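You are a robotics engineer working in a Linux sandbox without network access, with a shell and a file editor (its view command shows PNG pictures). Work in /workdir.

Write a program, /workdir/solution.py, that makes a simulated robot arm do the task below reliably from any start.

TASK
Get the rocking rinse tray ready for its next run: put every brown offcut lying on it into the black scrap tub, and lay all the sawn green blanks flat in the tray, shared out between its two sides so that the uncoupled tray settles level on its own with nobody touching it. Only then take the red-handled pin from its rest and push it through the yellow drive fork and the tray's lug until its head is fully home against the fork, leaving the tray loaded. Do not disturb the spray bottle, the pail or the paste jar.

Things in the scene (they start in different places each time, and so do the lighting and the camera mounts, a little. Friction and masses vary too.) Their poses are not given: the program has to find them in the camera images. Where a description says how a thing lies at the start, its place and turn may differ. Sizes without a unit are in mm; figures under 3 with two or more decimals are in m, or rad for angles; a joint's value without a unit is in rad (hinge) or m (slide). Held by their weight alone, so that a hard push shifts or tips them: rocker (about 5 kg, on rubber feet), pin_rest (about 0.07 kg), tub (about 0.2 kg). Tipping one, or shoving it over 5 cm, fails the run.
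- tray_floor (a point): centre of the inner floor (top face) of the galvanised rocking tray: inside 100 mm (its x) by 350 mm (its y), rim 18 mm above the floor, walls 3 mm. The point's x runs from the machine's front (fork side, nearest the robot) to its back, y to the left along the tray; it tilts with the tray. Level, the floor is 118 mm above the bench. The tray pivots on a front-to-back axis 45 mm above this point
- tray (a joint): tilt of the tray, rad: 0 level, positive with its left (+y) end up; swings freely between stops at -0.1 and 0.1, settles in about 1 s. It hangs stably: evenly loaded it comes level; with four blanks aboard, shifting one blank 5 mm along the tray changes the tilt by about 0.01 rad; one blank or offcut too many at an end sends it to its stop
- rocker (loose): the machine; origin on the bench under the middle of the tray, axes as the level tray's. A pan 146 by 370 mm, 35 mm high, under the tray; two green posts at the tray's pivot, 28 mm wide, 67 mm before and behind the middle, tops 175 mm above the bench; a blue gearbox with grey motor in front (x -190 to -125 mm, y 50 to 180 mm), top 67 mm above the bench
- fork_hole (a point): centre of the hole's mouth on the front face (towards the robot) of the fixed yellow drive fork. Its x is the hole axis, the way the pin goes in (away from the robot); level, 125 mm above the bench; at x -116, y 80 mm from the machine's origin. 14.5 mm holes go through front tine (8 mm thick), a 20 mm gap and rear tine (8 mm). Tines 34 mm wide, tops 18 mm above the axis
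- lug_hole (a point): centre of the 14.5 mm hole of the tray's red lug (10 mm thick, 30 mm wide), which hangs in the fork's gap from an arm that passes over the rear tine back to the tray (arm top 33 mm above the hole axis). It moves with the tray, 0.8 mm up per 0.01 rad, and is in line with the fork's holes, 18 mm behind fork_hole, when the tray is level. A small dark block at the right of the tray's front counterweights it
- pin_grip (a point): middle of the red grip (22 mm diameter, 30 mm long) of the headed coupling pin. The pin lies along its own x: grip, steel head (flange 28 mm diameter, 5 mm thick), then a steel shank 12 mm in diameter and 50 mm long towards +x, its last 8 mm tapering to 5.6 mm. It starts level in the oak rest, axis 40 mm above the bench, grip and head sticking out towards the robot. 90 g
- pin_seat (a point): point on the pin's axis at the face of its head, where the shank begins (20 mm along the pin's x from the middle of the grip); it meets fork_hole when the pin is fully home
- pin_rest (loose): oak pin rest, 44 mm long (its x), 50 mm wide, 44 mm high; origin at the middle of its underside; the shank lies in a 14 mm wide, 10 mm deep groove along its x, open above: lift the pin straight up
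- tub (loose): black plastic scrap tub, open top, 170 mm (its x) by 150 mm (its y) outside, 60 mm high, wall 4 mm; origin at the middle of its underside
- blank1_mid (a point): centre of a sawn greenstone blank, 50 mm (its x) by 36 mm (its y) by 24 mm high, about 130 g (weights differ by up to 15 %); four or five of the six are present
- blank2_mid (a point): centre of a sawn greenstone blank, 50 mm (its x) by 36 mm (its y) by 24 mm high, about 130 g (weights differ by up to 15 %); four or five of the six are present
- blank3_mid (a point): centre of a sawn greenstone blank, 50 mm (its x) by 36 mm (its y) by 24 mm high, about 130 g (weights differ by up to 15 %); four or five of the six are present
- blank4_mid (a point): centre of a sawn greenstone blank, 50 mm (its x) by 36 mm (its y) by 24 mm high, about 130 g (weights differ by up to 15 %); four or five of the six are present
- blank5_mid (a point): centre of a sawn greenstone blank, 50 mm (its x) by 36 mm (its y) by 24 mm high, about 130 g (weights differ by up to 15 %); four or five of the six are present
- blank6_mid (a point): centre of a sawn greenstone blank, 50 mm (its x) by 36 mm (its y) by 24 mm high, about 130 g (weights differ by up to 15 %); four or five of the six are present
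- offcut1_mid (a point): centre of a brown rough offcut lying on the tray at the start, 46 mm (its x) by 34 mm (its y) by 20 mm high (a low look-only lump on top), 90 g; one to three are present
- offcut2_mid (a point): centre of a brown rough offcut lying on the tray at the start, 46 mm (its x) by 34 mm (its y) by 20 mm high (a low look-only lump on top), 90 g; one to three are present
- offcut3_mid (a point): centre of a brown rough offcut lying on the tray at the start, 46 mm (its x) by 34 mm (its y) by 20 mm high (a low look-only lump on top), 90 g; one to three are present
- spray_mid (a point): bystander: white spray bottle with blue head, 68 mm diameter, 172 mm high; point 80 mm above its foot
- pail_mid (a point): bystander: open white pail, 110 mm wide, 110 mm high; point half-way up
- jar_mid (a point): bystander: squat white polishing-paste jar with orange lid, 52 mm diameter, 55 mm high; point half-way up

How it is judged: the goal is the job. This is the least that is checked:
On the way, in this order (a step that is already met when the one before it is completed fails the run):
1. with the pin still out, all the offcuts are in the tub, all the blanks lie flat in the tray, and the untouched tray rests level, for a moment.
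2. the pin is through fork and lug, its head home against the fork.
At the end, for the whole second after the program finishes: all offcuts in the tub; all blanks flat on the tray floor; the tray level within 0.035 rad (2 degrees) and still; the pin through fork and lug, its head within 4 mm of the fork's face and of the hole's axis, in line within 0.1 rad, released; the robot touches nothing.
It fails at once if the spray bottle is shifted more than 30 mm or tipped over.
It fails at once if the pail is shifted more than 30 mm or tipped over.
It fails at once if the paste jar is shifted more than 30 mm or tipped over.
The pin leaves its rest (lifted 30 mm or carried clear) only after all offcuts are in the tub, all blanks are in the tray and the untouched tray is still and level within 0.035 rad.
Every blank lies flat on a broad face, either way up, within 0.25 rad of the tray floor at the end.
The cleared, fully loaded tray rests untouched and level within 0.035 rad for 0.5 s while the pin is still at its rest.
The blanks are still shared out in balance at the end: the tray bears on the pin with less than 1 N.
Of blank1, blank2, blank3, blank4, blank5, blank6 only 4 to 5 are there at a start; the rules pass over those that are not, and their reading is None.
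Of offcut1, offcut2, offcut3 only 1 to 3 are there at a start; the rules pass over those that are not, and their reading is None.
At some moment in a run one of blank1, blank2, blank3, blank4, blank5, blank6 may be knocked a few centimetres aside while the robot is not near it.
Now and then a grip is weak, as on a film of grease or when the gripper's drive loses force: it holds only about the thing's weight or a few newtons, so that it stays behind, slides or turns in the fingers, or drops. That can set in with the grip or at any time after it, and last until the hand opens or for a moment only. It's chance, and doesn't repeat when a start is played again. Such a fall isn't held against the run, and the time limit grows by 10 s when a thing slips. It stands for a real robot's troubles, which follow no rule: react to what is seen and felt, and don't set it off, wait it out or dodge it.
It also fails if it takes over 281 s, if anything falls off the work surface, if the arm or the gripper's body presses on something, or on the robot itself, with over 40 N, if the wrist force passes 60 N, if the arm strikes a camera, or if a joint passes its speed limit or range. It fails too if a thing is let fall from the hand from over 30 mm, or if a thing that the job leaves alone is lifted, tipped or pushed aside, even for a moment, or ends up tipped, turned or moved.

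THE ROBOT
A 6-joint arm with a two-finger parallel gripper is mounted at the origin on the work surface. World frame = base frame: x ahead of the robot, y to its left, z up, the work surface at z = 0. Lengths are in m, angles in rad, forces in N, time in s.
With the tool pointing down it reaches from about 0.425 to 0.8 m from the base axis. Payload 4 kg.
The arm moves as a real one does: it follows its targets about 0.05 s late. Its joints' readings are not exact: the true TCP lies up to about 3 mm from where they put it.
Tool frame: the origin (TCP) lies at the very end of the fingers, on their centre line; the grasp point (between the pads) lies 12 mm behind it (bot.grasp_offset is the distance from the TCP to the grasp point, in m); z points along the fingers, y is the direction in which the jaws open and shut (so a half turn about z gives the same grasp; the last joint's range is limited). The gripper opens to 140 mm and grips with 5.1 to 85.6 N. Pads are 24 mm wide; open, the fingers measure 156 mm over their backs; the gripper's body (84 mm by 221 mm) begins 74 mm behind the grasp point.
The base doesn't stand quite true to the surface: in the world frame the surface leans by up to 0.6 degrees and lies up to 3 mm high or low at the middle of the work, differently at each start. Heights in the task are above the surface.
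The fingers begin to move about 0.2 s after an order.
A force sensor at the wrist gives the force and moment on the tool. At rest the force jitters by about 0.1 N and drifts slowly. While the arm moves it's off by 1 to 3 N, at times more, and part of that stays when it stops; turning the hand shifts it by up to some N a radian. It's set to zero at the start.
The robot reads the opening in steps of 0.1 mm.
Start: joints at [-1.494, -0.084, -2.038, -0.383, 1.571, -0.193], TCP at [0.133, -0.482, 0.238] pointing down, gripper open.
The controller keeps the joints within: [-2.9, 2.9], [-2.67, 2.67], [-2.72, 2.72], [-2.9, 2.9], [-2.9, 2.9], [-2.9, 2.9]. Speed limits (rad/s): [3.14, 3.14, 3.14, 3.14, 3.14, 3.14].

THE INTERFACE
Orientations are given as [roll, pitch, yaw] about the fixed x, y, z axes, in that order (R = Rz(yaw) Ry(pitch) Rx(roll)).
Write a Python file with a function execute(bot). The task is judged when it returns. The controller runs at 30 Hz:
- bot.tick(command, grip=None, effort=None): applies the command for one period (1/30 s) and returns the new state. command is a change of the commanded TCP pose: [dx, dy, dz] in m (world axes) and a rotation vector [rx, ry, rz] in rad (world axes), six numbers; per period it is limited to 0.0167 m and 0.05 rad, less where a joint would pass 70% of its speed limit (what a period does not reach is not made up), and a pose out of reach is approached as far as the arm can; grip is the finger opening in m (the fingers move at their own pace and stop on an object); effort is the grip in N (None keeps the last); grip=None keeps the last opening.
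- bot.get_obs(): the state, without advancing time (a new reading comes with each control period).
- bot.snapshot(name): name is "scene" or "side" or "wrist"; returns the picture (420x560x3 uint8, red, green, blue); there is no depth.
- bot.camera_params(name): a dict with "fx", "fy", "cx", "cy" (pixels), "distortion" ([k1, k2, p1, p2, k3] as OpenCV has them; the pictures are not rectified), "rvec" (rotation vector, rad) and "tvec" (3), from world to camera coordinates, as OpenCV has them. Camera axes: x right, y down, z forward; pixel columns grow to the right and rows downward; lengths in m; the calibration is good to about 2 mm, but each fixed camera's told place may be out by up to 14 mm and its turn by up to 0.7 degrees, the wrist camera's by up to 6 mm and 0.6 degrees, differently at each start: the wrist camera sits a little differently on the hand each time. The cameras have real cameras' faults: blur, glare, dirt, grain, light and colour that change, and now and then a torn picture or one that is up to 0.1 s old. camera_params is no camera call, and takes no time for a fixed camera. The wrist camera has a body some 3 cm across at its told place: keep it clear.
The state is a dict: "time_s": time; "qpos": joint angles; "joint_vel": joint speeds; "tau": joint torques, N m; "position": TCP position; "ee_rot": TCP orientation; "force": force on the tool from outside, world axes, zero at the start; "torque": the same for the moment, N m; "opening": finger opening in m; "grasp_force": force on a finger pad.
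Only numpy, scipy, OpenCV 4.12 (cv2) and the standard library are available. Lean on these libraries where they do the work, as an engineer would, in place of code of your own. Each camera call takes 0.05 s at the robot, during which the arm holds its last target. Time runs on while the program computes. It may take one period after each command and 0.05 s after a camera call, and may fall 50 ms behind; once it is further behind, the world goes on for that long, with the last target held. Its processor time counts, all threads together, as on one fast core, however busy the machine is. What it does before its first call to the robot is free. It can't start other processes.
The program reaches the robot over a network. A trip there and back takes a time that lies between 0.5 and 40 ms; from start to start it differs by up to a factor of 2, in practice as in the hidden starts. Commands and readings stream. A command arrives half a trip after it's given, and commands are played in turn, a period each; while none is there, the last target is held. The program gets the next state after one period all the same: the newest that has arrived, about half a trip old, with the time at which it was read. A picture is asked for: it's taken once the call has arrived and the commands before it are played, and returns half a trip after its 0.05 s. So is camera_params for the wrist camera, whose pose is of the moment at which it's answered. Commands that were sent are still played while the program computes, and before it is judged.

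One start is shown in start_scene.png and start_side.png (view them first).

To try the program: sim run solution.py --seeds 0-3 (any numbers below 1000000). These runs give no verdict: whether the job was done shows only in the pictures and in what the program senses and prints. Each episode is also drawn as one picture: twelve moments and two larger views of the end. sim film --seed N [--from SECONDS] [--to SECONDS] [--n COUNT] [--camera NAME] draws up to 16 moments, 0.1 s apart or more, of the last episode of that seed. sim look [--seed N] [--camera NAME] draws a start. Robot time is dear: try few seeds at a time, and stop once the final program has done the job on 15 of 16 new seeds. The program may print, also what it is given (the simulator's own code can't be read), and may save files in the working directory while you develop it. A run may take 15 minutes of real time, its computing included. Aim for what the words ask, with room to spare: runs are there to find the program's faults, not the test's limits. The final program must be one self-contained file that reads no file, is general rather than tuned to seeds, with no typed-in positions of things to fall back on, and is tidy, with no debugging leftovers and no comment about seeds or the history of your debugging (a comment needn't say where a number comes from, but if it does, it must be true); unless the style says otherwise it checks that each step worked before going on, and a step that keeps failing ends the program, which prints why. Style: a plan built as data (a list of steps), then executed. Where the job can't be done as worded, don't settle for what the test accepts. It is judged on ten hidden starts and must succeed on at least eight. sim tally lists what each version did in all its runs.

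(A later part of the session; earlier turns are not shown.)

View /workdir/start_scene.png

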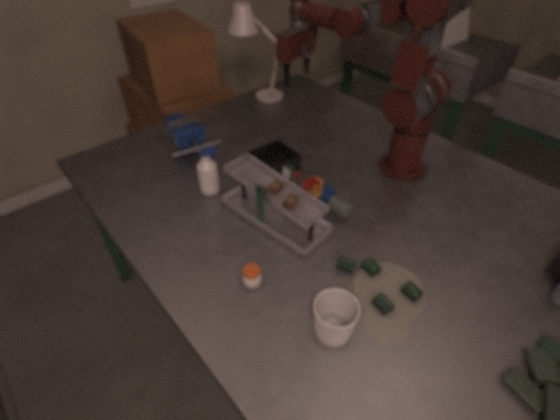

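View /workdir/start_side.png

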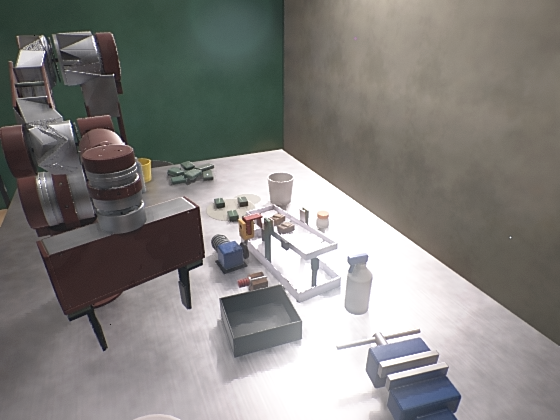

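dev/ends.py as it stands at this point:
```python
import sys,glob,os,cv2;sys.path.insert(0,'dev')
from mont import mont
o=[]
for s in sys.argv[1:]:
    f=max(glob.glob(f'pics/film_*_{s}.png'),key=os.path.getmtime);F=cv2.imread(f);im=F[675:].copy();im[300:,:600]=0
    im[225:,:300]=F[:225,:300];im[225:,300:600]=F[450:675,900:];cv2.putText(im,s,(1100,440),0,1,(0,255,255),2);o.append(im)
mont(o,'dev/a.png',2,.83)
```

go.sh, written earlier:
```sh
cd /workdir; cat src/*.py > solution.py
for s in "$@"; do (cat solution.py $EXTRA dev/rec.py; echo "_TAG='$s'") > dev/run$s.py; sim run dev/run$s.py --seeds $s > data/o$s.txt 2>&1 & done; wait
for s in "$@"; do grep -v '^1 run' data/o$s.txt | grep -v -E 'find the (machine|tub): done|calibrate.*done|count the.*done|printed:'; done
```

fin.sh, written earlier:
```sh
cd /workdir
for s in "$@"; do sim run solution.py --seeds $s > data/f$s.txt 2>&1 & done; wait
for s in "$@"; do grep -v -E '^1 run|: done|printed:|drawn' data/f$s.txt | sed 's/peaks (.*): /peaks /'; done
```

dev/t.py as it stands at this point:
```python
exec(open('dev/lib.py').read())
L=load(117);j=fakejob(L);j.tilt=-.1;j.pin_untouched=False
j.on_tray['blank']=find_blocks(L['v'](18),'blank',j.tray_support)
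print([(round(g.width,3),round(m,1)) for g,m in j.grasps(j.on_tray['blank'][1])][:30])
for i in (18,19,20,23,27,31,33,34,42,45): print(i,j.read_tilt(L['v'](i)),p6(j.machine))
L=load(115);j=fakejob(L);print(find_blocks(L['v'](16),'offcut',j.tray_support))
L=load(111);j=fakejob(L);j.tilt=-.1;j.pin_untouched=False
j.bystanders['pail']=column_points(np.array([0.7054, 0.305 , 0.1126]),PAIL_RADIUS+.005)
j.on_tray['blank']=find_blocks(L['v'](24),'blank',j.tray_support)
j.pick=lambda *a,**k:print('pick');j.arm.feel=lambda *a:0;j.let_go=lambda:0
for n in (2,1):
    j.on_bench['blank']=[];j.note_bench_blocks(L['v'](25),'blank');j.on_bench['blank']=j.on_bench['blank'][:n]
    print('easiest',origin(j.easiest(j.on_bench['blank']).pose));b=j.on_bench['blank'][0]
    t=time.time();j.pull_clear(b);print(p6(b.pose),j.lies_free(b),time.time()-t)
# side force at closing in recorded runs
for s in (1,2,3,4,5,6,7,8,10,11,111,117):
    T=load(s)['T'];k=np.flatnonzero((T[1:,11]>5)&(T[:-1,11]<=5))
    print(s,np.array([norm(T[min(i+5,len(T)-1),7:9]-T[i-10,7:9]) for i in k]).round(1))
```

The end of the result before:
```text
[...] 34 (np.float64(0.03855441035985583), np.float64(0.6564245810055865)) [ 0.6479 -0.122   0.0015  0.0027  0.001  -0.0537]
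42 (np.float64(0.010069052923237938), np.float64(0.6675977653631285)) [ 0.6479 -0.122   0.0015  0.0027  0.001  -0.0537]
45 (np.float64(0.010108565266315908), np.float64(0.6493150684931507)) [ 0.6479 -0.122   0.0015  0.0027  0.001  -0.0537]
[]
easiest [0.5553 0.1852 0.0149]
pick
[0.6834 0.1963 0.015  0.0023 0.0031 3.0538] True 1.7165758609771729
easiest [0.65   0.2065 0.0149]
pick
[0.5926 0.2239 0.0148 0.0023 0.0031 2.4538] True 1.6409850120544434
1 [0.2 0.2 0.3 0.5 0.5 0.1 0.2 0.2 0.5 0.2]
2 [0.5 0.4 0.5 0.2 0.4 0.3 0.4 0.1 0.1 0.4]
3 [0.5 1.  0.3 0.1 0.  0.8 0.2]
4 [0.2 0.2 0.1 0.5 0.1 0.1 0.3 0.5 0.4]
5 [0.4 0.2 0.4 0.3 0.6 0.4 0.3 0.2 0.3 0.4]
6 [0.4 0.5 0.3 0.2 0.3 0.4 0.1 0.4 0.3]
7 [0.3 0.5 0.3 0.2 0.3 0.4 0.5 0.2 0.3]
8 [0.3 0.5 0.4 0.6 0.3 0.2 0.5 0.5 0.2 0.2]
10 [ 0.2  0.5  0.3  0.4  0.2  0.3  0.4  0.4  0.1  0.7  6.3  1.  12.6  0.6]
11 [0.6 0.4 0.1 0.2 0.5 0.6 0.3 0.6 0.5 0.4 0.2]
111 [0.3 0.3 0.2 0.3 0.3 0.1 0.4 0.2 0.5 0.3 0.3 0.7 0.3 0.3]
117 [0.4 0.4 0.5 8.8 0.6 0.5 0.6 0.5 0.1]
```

```bash
cd /workdir && cat src/*.py > solution.py; bash dev/fin.sh 111 115 117 200; python3 dev/ends.py 111 115 117 200; cp dev/a.png dev/b.png; bash dev/fin.sh 201 202 203 204; python3 dev/ends.py 201 202 203 204
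```

View /workdir/dev/b.png

View /workdir/dev/a.png

```text
seed 111: ran (174.43 s, 8.29 s of it while the program computed)
  peaks {'wrist_N': 12.84, 'joint_speed': 0.62}
    109.7 s  lay the blanks in the tray: the fingers met something on the way down
    Ready: 2 offcut(s) in the tub, 5 blanks in the tray, tilt -0.003 rad, pin 0.8 mm from home.
seed 115: ran (186.53 s, 5.85 s of it while the program computed)
  peaks {'wrist_N': 10.6, 'joint_speed': 0.66}
     81.2 s  lay the blanks in the tray: it slipped out of the fingers
    159.6 s  push the pin home: the pin turned in the fingers
    Ready: 3 offcut(s) in the tub, 4 blanks in the tray, tilt -0.006 rad, pin 1.3 mm from home.
seed 117: ran (153.53 s, 4.58 s of it while the program computed)
  peaks {'wrist_N': 11.38, 'joint_speed': 0.55}
     20.2 s  put the offcuts in the tub: it slipped out of the fingers
     60.5 s  lay the blanks in the tray: it slipped out of the fingers
    Ready: 1 offcut(s) in the tub, 4 blanks in the tray, tilt -0.000 rad, pin 0.3 mm from home.
seed 200: ran (19.75 s, 1.25 s of it while the program computed)
  peaks {'wrist_N': 2.02, 'joint_speed': 0.56}
    Stopped: could not find the tub: its check never held.
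seed 201: ran (148.87 s, 5.28 s of it while the program computed)
  peaks {'wrist_N': 11.06, 'joint_speed': 0.57}
     32.5 s  put the offcuts in the tub: it slipped out of the fingers
    Ready: 2 offcut(s) in the tub, 5 blanks in the tray, tilt +0.003 rad, pin 1.3 mm from home.
seed 202: ran (147.85 s, 5.93 s of it while the program computed)
  peaks {'wrist_N': 10.1, 'joint_speed': 0.62}
    Ready: 1 offcut(s) in the tub, 5 blanks in the tray, tilt -0.003 rad, pin 0.9 mm from home.
seed 203: ran (164.8 s, 5.27 s of it while the program computed)
  peaks {'wrist_N': 9.6, 'joint_speed': 0.54}
    Ready: 3 offcut(s) in the tub, 5 blanks in the tray, tilt +0.001 rad, pin 1.4 mm from home.
seed 204: ran (153.22 s, 4.86 s of it while the program computed)
  peaks {'wrist_N': 8.72, 'joint_speed': 0.51}
    Ready: 3 offcut(s) in the tub, 5 blanks in the tray, tilt +0.001 rad, pin 0.8 mm from home.
```

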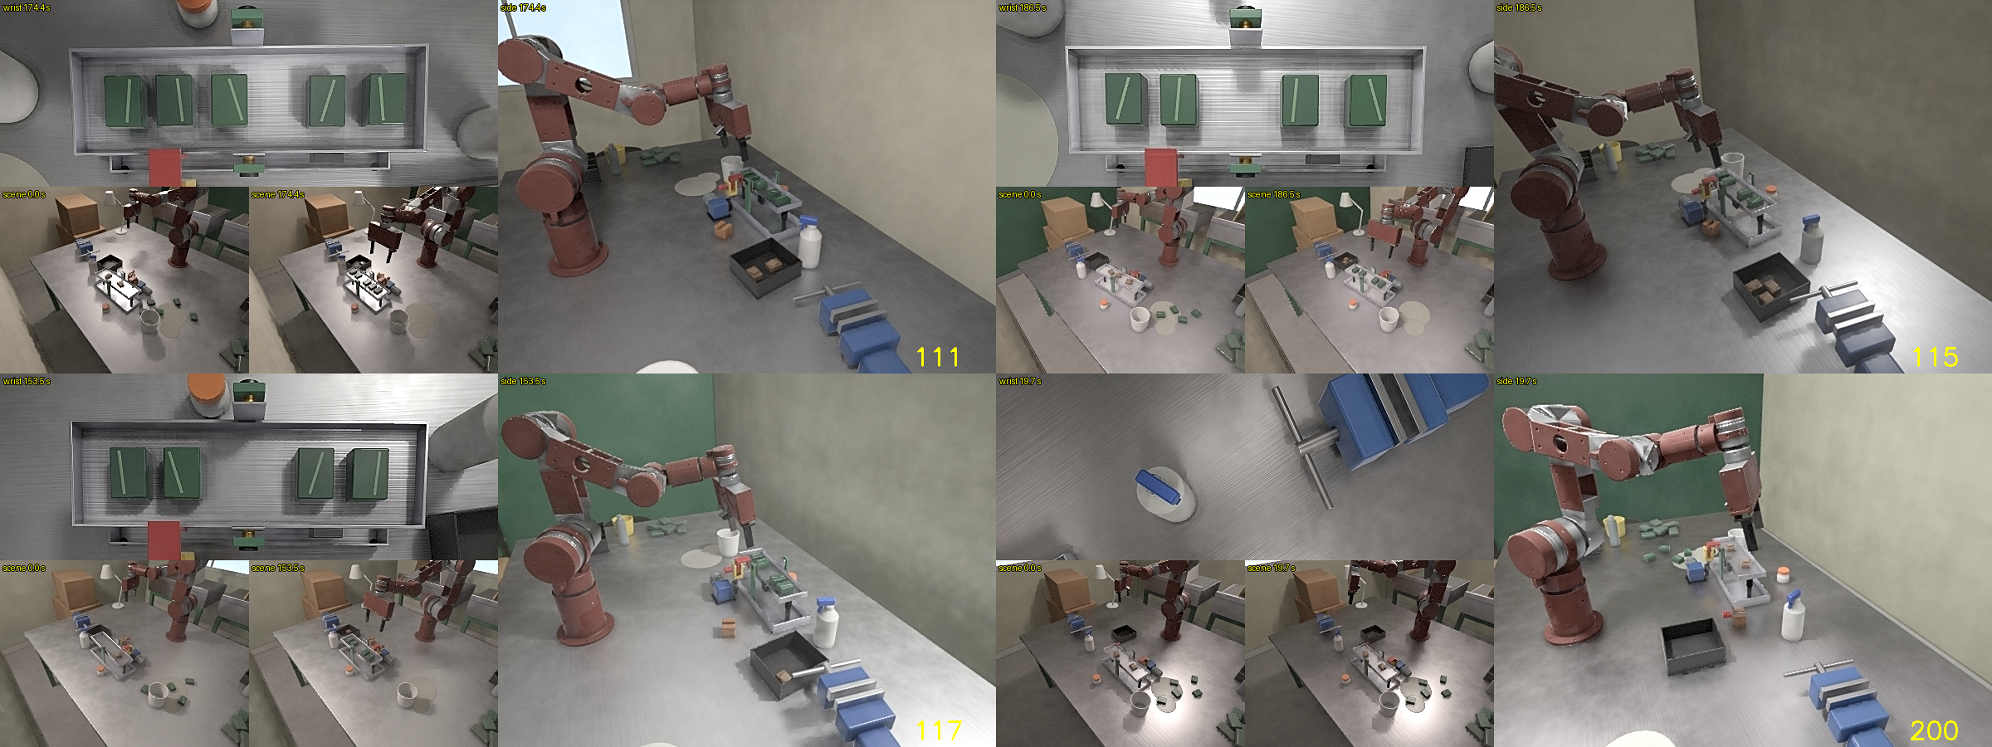

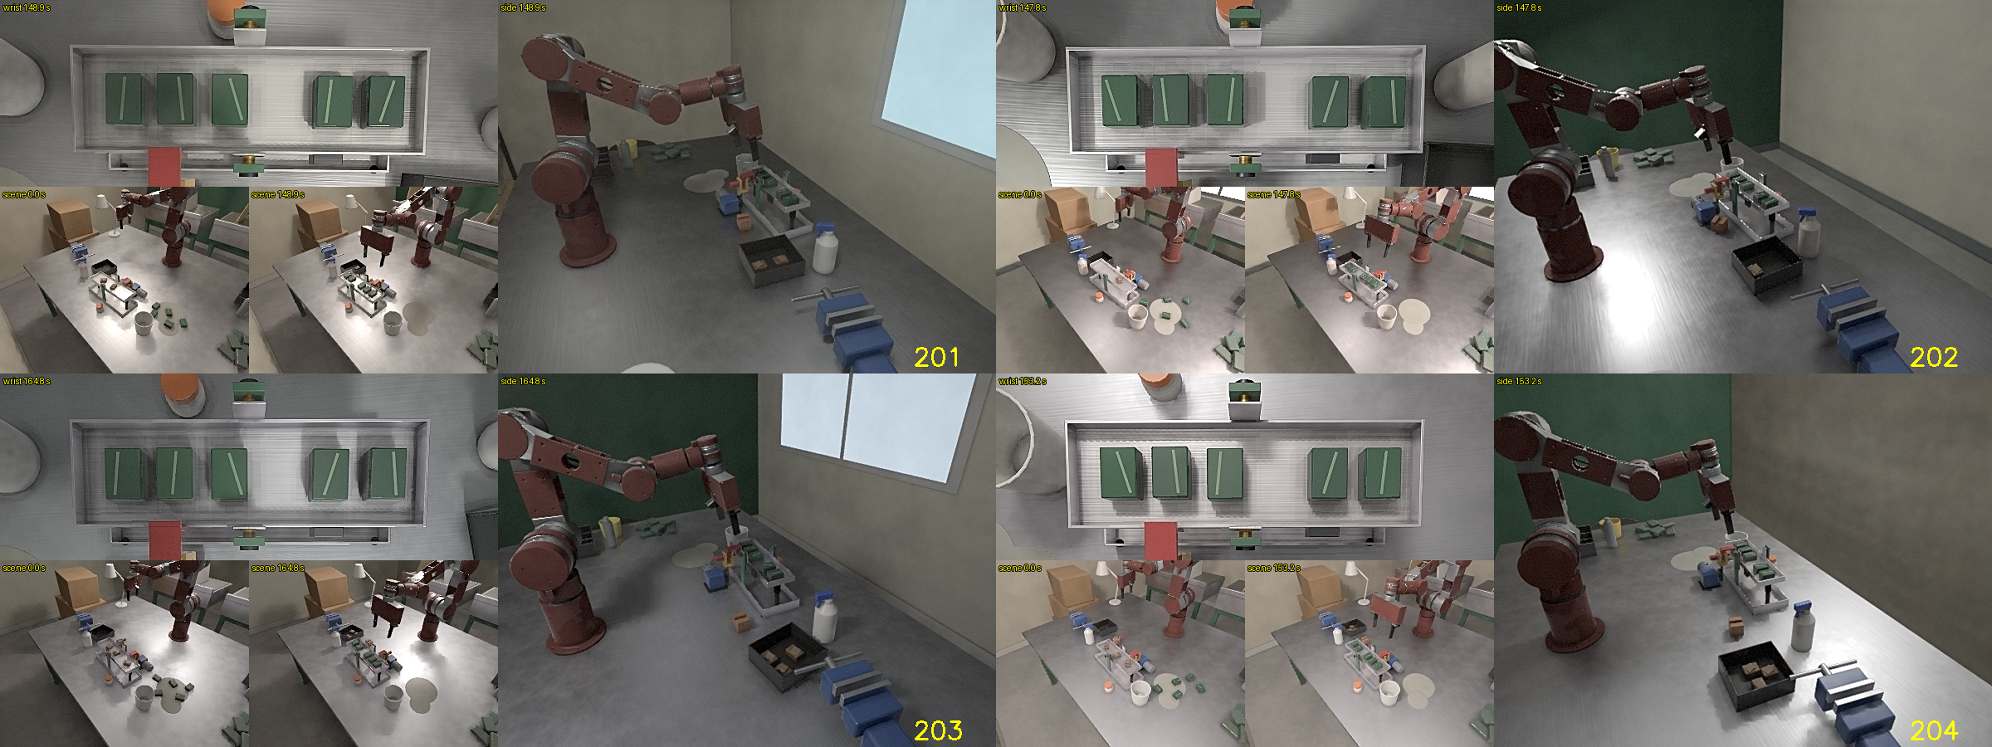

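```bash
cd /workdir && cp $(sim film --seed 111 --from 108 --to 110.2 --n 6 --camera side | sed 's/picture: //') dev/c1.png;  cp $(sim film --seed 111 --from 108 --to 110.2 --n 6 --camera wrist | sed 's/picture: //') dev/c2.png; cp $(sim film --seed 111 --from 108 --to 110.2 --n 6 --camera scene | sed 's/picture: //') dev/c3.png; bash dev/go.sh 200; cat data/r200.txt; grep -h find_tub data/r*.txt | awk -F'[][]' '{print $2,$3}' | sort | uniq | head -70; cat > dev/t.py <<'E'
exec(open('dev/lib.py').read())
L=load(200)
ims=[L['views'][i]['img'][...,::-1] for i in (0,1,2,3,6,7)]
cv2.imwrite('dev/a.png',np.vstack([np.hstack(ims[:3]),np.hstack(ims[3:])]))
cv2.imwrite('dev/b.png',np.vstack([cv2.imread(f'dev/c{i}.png') for i in (1,2,3)]))
E
python3 dev/t.py
```

View /workdir/dev/a.png

View /workdir/dev/b.png

```text
seed 200: ran (19.58 s, 1.1 s of it while the program computed)
  peaks (forces smoothed over 0.04 s; joint_speed as a share of its limit): {'wrist_N': 2.02, 'joint_speed': 0.56}
    Stopped: could not find the tub: its check never held.
seed 200 drawn, picture: /workdir/pics/film_68_200.png
   6.6 v2 find_machine (array([ 0.6225,  0.0563,  0.0011,  0.    ,  0.    , -0.091 ]), -0.0017, 0.69)
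  13.5 v5 fit_mount (array([ 0.6232,  0.0534,  0.0024,  0.0032, -0.0056, -0.1011]), -0.0091, 0.61)
  13.5 v5 find_tub (array([ 0.3213, -0.2735, -0.0002,  0.    ,  0.    ,  2.9671]), 0.42)
  13.5 v5 find_tub (array([ 0.5904, -0.6147,  0.0005,  0.    ,  0.    ,  1.3963]), 0.41)
  16.4 v6 find_tub (array([ 0.3321, -0.2799, -0.0001,  0.    ,  0.    ,  1.3963]), 0.36)
  18.1 v7 find_tub (array([ 0.609 , -0.6169,  0.0006,  0.    ,  0.    ,  2.9671]), 0.37)
 0.3213, -0.2735, -0.0002,  0.    ,  0.    ,  2.9671 ), 0.42)
 0.3321, -0.2799, -0.0001,  0.    ,  0.    ,  1.3963 ), 0.36)
 0.3532, -0.2677, -0.0005,  0.    ,  0.    ,  0.     ), 0.59)
 0.372 , -0.3923, -0.0096,  0.    ,  0.    ,  0.1745 ), 0.78)
 0.3733, -0.4028, -0.0034,  0.    ,  0.    ,  0.     ), 0.74)
 0.3755, -0.2807, -0.0001,  0.    ,  0.    ,  0.0873 ), 0.66)
 0.3785, -0.4403,  0.0027,  0.    ,  0.    ,  0.     ), 0.79)
 0.4117, -0.355 , -0.0028,  0.    ,  0.    ,  0.0873 ), 0.71)
 0.4137, -0.3477,  0.002 ,  0.    ,  0.    ,  2.9671 ), 0.81)
 0.426 , -0.4724,  0.0004,  0.    ,  0.    ,  2.9671 ), 0.77)
 0.4397, -0.3039, -0.0001,  0.    ,  0.    ,  0.     ), 0.82)
 0.4435, -0.426 ,  0.0043,  0.    ,  0.    ,  0.     ), 0.78)
 0.4666, -0.4546,  0.0082,  0.    ,  0.    ,  0.1745 ), 0.76)
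 0.4703, -0.4301,  0.0036,  0.    ,  0.    ,  0.0873 ), 0.52)
 0.471 , -0.4321,  0.0036,  0.    ,  0.    ,  0.0873 ), 0.8)
 0.4748, -0.3305, -0.0003,  0.    ,  0.    ,  0.     ), 0.84)
 0.4849, -0.3026, -0.0113,  0.    ,  0.    ,  0.     ), 0.37)
 0.487 , -0.4341,  0.008 ,  0.    ,  0.    ,  1.6581 ), 0.48)
 0.4898, -0.3042, -0.0114,  0.    ,  0.    ,  0.     ), 0.77)
 0.4974, -0.4222,  0.0003,  0.    ,  0.    ,  0.0873 ), 0.63)
 0.5022, -0.4223,  0.0003,  0.    ,  0.    ,  0.0873 ), 0.81)
 0.5066, -0.3513,  0.0031,  0.    ,  0.    ,  0.     ), 0.78)
 0.5141, -0.3435,  0.0057,  0.    ,  0.    ,  0.0873 ), 0.77)
 0.5142, -0.4212,  0.0031,  0.    ,  0.    ,  0.0873 ), 0.82)
 0.5183, -0.4198,  0.003 ,  0.    ,  0.    ,  0.0873 ), 0.58)
 0.5248, -0.4249,  0.0059,  0.    ,  0.    ,  0.     ), 0.79)
 0.5268, -0.4237,  0.0059,  0.    ,  0.    ,  0.     ), 0.6)
 0.5309, -0.4514, -0.0001,  0.    ,  0.    ,  0.0873 ), 0.69)
 0.5319, -0.4502, -0.0001,  0.    ,  0.    ,  0.0873 ), 0.63)
 0.5384, -0.453 ,  0.0022,  0.    ,  0.    ,  3.0543 ), 0.74)
 0.5408, -0.4508,  0.0022,  0.    ,  0.    ,  3.0543 ), 0.58)
 0.5427, -0.4496,  0.0029,  0.    ,  0.    ,  0.0873 ), 0.72)
 0.543 , -0.381 , -0.0046,  0.    ,  0.    ,  0.     ), 0.58)
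 0.5438, -0.3776, -0.0045,  0.    ,  0.    ,  0.     ), 0.76)
 0.5454, -0.4182, -0.0024,  0.    ,  0.    ,  0.0873 ), 0.75)
 0.5462, -0.4171, -0.0024,  0.    ,  0.    ,  0.0873 ), 0.64)
 0.5464, -0.4482,  0.0028,  0.    ,  0.    ,  0.1745 ), 0.61)
 0.5562, -0.6226,  0.0015,  0.    ,  0.    ,  2.9671 ), 0.33)
 0.559 , -0.6218,  0.0014,  0.    ,  0.    ,  2.9671 ), 0.36)
 0.561 , -0.6214, -0.0047,  0.    ,  0.    ,  2.9671 ), 0.42)
 0.5619, -0.6235, -0.0033,  0.    ,  0.    ,  2.9671 ), 0.47)
 0.5626, -0.627 , -0.0111,  0.    ,  0.    ,  2.9671 ), 0.46)
 0.5648, -0.6117,  0.0015,  0.    ,  0.    ,  1.4835 ), 0.44)
 0.577 , -0.6108,  0.0072,  0.    ,  0.    ,  1.309  ), 0.48)
 0.5904, -0.6147,  0.0005,  0.    ,  0.    ,  1.3963 ), 0.41)
 0.592 , -0.6166, -0.0026,  0.    ,  0.    ,  1.309  ), 0.36)
 0.5955, -0.6166,  0.0017,  0.    ,  0.    ,  1.3963 ), 0.34)
 0.5968, -0.6149,  0.0075,  0.    ,  0.    ,  1.309  ), 0.48)
 0.609 , -0.6169,  0.0006,  0.    ,  0.    ,  2.9671 ), 0.37)
 0.6107, -0.5653,  0.0042,  0.    ,  0.    ,  2.9671 ), 0.41)
 0.6515, -0.2358,  0.0023,  0.    ,  0.    ,  0.     ), 0.36)
 0.6794, -0.2352,  0.0012,  0.    ,  0.    ,  1.3963 ), 0.46)
```

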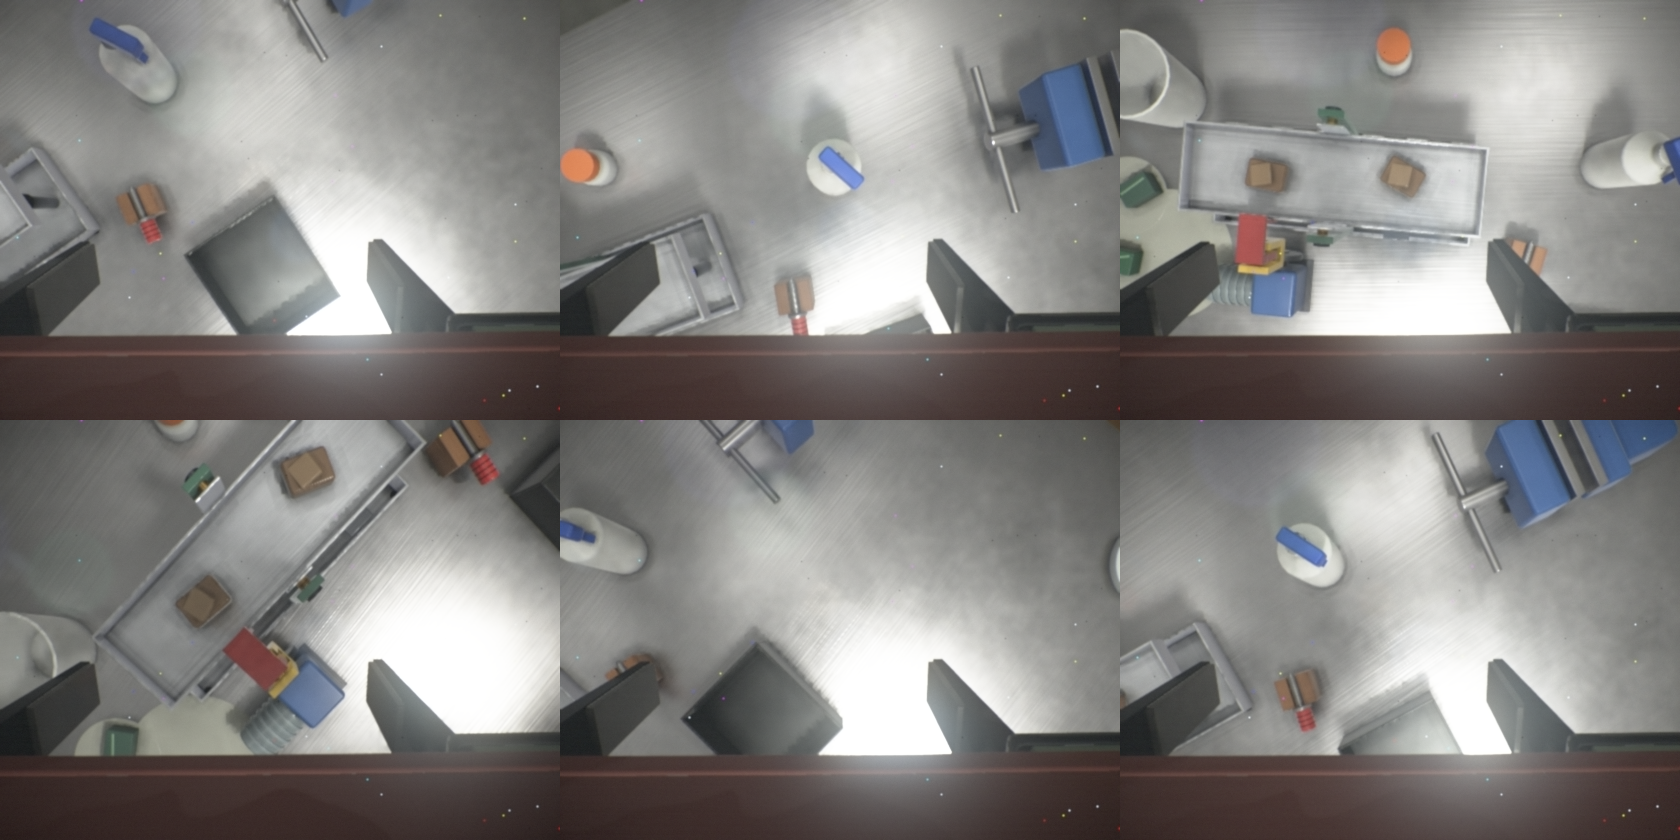

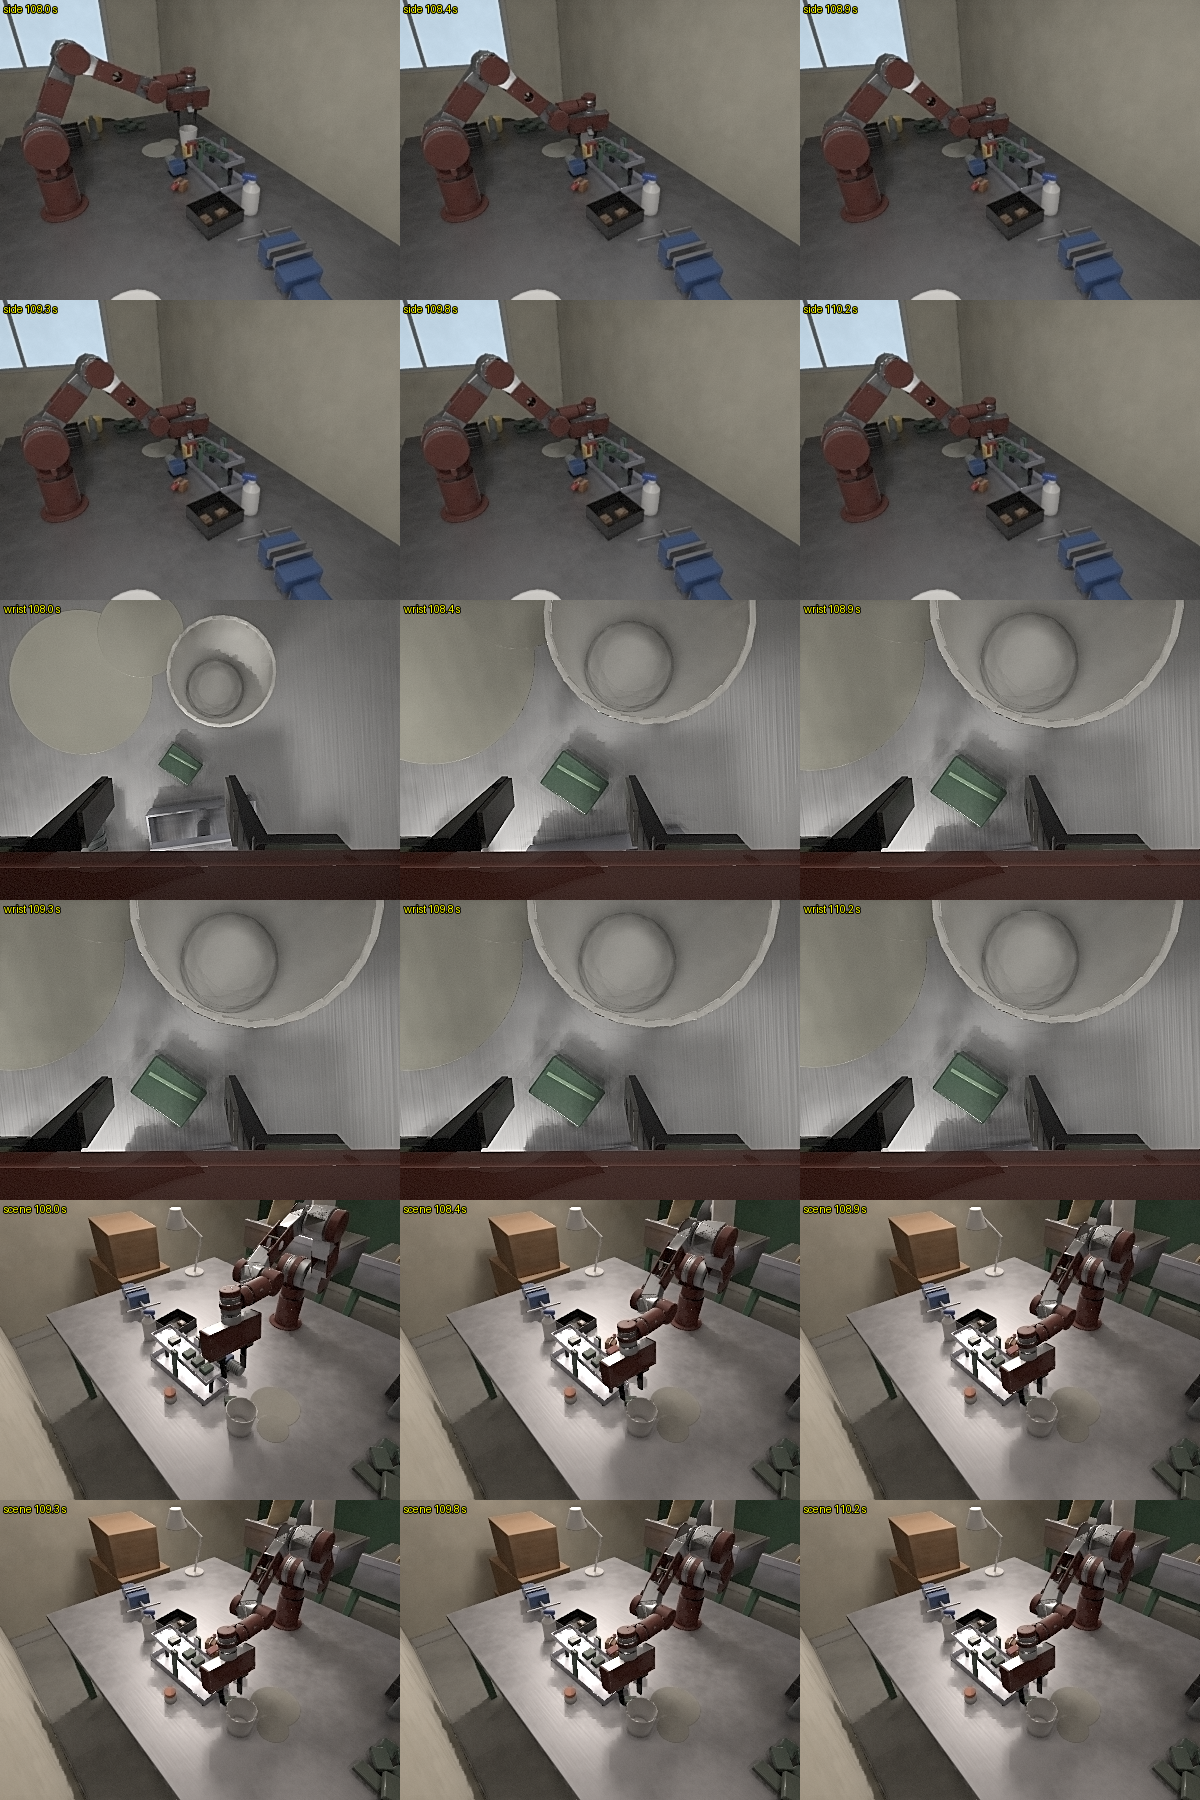

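```bash
cd /workdir && cat > dev/t.py <<'E'
exec(open('dev/lib.py').read())
L=load(111);j=fakejob(L);j.tilt=-.1;j.pin_untouched=False
j.bystanders['pail']=column_points(np.array([0.7054, 0.305 , 0.1126]),PAIL_RADIUS+.005)
j.on_tray['blank']=find_blocks(L['v'](24),'blank',j.tray_support)
def pk(pose,g,**k):
    t=pose@g.hold;c=apply(j.tray,[(-.053,.178,.018),(.053,.178,.018)])
    print(coordinates(t),g.opening,apply(inv(t),c).ravel()*1e3,clearance(t,g.opening,j.bystanders['pail']))
j.pick=pk;j.arm.feel=lambda *a:0;j.let_go=lambda:0
for i,n in ((25,2),(25,1),(28,2),(31,2)):
    j.on_bench['blank']=[];j.note_bench_blocks(L['v'](i),'blank');j.on_bench['blank']=j.on_bench['blank'][:n]
    b=j.on_bench['blank'][0]
    for g,m in j.grasps(b,np.arange(0,2*np.pi,np.pi/10))[:4]: print(round(m,1),end=' ');pk(b.pose,g)
    j.pull_clear(b);print()
ticks(L,93,99,6)
E
python3 dev/t.py
```

```text
0.4 [ 0.65    0.2065  0.0074 -0.0012  0.0037  1.5113] 0.0816111188012764 [ -73.4165  -26.9271 -113.8645  -62.7254   78.5323 -113.8645] 0.004631258126802304
0.0 [ 0.65    0.2065  0.0074  0.0012 -0.0037 -1.6303] 0.08161111880127642 [  73.4165   26.9271 -113.8645   62.7254  -78.5323 -113.8645] 0.004631258126802304
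-1.0 [ 0.6501  0.2088  0.009  -0.0012 -0.1963  1.5115] 0.0816111188012764 [ -51.8945  -26.9271 -125.0376  -41.4165   78.5323 -122.9136] 0.013398024405503542
-1.1 [ 0.65    0.2065  0.0074 -0.0023  0.0032  1.1971] 0.07867743761225579 [ -78.1442   -2.9223 -113.8645  -35.3876   94.0719 -113.8645] 0.009818010401379293
[ 0.65    0.2065  0.0074 -0.0023  0.0032  1.1971] 0.07867743761225579 [ -78.1442   -2.9223 -113.8645  -35.3876   94.0719 -113.8645] 0.009818010401379293

0.4 [ 0.65    0.2065  0.0074 -0.0012  0.0037  1.5113] 0.0816111188012764 [ -73.4165  -26.9271 -113.8645  -62.7254   78.5323 -113.8645] 0.004631258126802304
0.0 [ 0.65    0.2065  0.0074  0.0012 -0.0037 -1.6303] 0.08161111880127642 [  73.4165   26.9271 -113.8645   62.7254  -78.5323 -113.8645] 0.004631258126802304
-1.0 [ 0.6501  0.2088  0.009  -0.0012 -0.1963  1.5115] 0.0816111188012764 [ -51.8945  -26.9271 -125.0376  -41.4165   78.5323 -122.9136] 0.013398024405503542
-1.1 [ 0.65    0.2065  0.0074 -0.0023  0.0032  1.1971] 0.07867743761225579 [ -78.1442   -2.9223 -113.8645  -35.3876   94.0719 -113.8645] 0.009818010401379293
[ 0.6501  0.2088  0.009  -0.0012 -0.1963  1.5115] 0.0816111188012764 [ -51.8945  -26.9271 -125.0376  -41.4165   78.5323 -122.9136] 0.013398024405503542

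-0.2 [ 0.636   0.2102  0.0074 -0.0013  0.0037  1.4865] 0.0816111188012764 [ -76.5705  -10.8357 -113.8645  -63.275    94.3272 -113.8645] 0.003980672257507464
-0.2 [ 0.636   0.2102  0.0074 -0.0013  0.0037  1.4865] 0.0706111188012764 [ -76.5705  -10.8357 -113.8645  -63.275    94.3272 -113.8645] 0.003980672257507464
-0.7 [ 0.636   0.2102  0.0074  0.0013 -0.0037 -1.6551] 0.08161111880127642 [  76.5705   10.8357 -113.8645   63.275   -94.3272 -113.8645] 0.003980672257507437
-0.7 [ 0.636   0.2102  0.0074  0.0013 -0.0037 -1.6551] 0.0706111188012764 [  76.5705   10.8357 -113.8645   63.275   -94.3272 -113.8645] 0.003980672257507437
[ 0.6362  0.2125  0.009  -0.0013 -0.1963  1.4868] 0.0816111188012764 [ -54.9857  -10.8357 -125.6642  -41.9552   94.3272 -123.0228] 0.0127604069389919

4.4 [ 0.6479  0.1999  0.0074 -0.0013  0.0037  1.4848] 0.0816111188012764 [ -67.3838  -23.4977 -113.8645  -53.9009   81.6413 -113.8645] 0.008639454608065547
4.0 [ 0.6479  0.1999  0.0074  0.0013 -0.0037 -1.6568] 0.08161111880127642 [  67.3838   23.4977 -113.8645   53.9009  -81.6413 -113.8645] 0.008639454608065547
1.4 [ 0.6479  0.1999  0.0134 -0.0013  0.0037  1.4848] 0.0816111188012764 [ -67.3838  -23.4977 -107.8645  -53.9009   81.6413 -107.8645] 0.008639454608065547
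1.0 [ 0.6479  0.1999  0.0134  0.0013 -0.0037 -1.6568] 0.08161111880127642 [  67.3838   23.4977 -107.8645   53.9009  -81.6413 -107.8645] 0.008639454608065547
[ 0.6479  0.1999  0.0074 -0.0013  0.0037  1.4848] 0.0816111188012764 [ -67.3838  -23.4977 -113.8645  -53.9009   81.6413 -113.8645] 0.008639454608065547

93.03 [612.9 212.5 197.4] [-2.8  0.6  0.9] [-2.   0.5  0.2] 81.7 0.0
93.22 [624.  210.7 196.7] [-2.9  0.5  0.7] [-0.4  1.1  0.6] 81.7 0.0
93.42 [635.1 208.9 195.9] [-2.9  0.5  0.5] [-1.   0.3  0.6] 81.7 0.0
93.62 [645.  207.3 195.3] [-2.2  0.3  0.2] [-1.2 -0.7  0.5] 81.7 0.0
93.83 [649.5 206.5 185.2] [0.1 0.1 7. ] [-1.  -0.5  1.6] 81.7 0.0
94.03 [650.  206.5 133.4] [ 2.8  0.6 23.6] [-0.2 -1.1  0.8] 81.7 0.0
94.22 [650.  206.5  64. ] [-0.4 -0.1 15.2] [-3.6 -2.1  0.5] 81.7 0.0
94.42 [650.  206.5  36.1] [-1.8 -0.5 -0.7] [ 0.1 -0.  -1.8] 81.7 0.0
94.62 [650.  206.5  34.4] [1.  0.  0.9] [-1.3 -0.2  0.3] 81.7 0.0
94.83 [650.  206.5  34.4] [1.  0.  1.1] [-1.6 -0.3  0.2] 81.7 0.0
95.03 [650.  206.5  34.4] [ 0.7 -0.   0.8] [-1.4 -0.1  0.3] 81.7 0.0
95.22 [650.  206.5  34.4] [ 0.5 -0.1  0.6] [-1.5 -0.1 -0.1] 81.7 0.0
95.42 [650.  206.5  33.5] [0.4 0.1 1.5] [-1.4 -0.4 -0.1] 81.7 0.0
95.62 [650.  206.5  27.9] [0.2 0.1 2.2] [-1.5 -0.6  0.1] 81.7 0.0
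95.83 [650.  206.5  21.9] [-0.3  0.1  1.2] [-1.6  0.3  0. ] 81.7 0.0
96.03 [650.  206.5  15.9] [0.  0.1 1.5] [-1.  -0.6  0.2] 81.7 0.0
96.22 [650.  206.5   9.9] [0.1 0.1 1.5] [-0.9 -0.3  0.4] 81.7 0.0
96.42 [650.  206.5   7.4] [-0.3  0.1 -0.6] [-1.5 -0.1 -0.5] 81.7 0.0
96.62 [650.  206.5   7.4] [ 0.2  0.1 -0.2] [-1.3 -0.3 -0.3] 81.7 0.0
96.83 [650.  206.5   7.4] [ 0.2  0.1 -0.2] [-1.5 -0.3  0.4] 60.5 10.0
97.03 [650.  206.5   7.4] [ 0.2  0.1 -0.1] [-1.7 -0.5 -0. ] 60.4 10.0
97.22 [646.9 207.4   7.8] [ 2.2 -0.6 -0.2] [-0.7 -0.7 -1.2] 60.4 10.0
97.42 [639.8 209.6   8.8] [ 2.  -0.2 -0.2] [-1.6 -0.6 -1.7] 60.4 10.0
97.62 [635.6 210.8   9.4] [0.3 0.5 0.2] [-1.6  0.6 -1.3] 60.4 10.0
97.83 [635.6 210.8   9.4] [0.1 0.4 0.2] [-1.3 -0.2 -1.3] 60.4 10.0
98.03 [635.6 210.8   9.4] [0.5 0.5 0.8] [-1.1  0.1  0.4] 67.6 0.0
98.22 [635.6 210.8  12.7] [ 0.2  0.4 -2.5] [-0.9  0.4 -0.1] 68.4 0.0
98.42 [635.6 210.8  47.6] [ -1.7  -0.1 -17.1] [-1.7 -0.9 -1.5] 68.4 0.0
98.62 [635.6 210.8 122. ] [ -1.3   0.  -23. ] [-0.6  0.2 -0.7] 68.4 0.0
98.83 [635.4 210.  180.6] [ 1.8  1.4 -6.4] [-2.1 -0.8  3. ] 68.4 0.0
```

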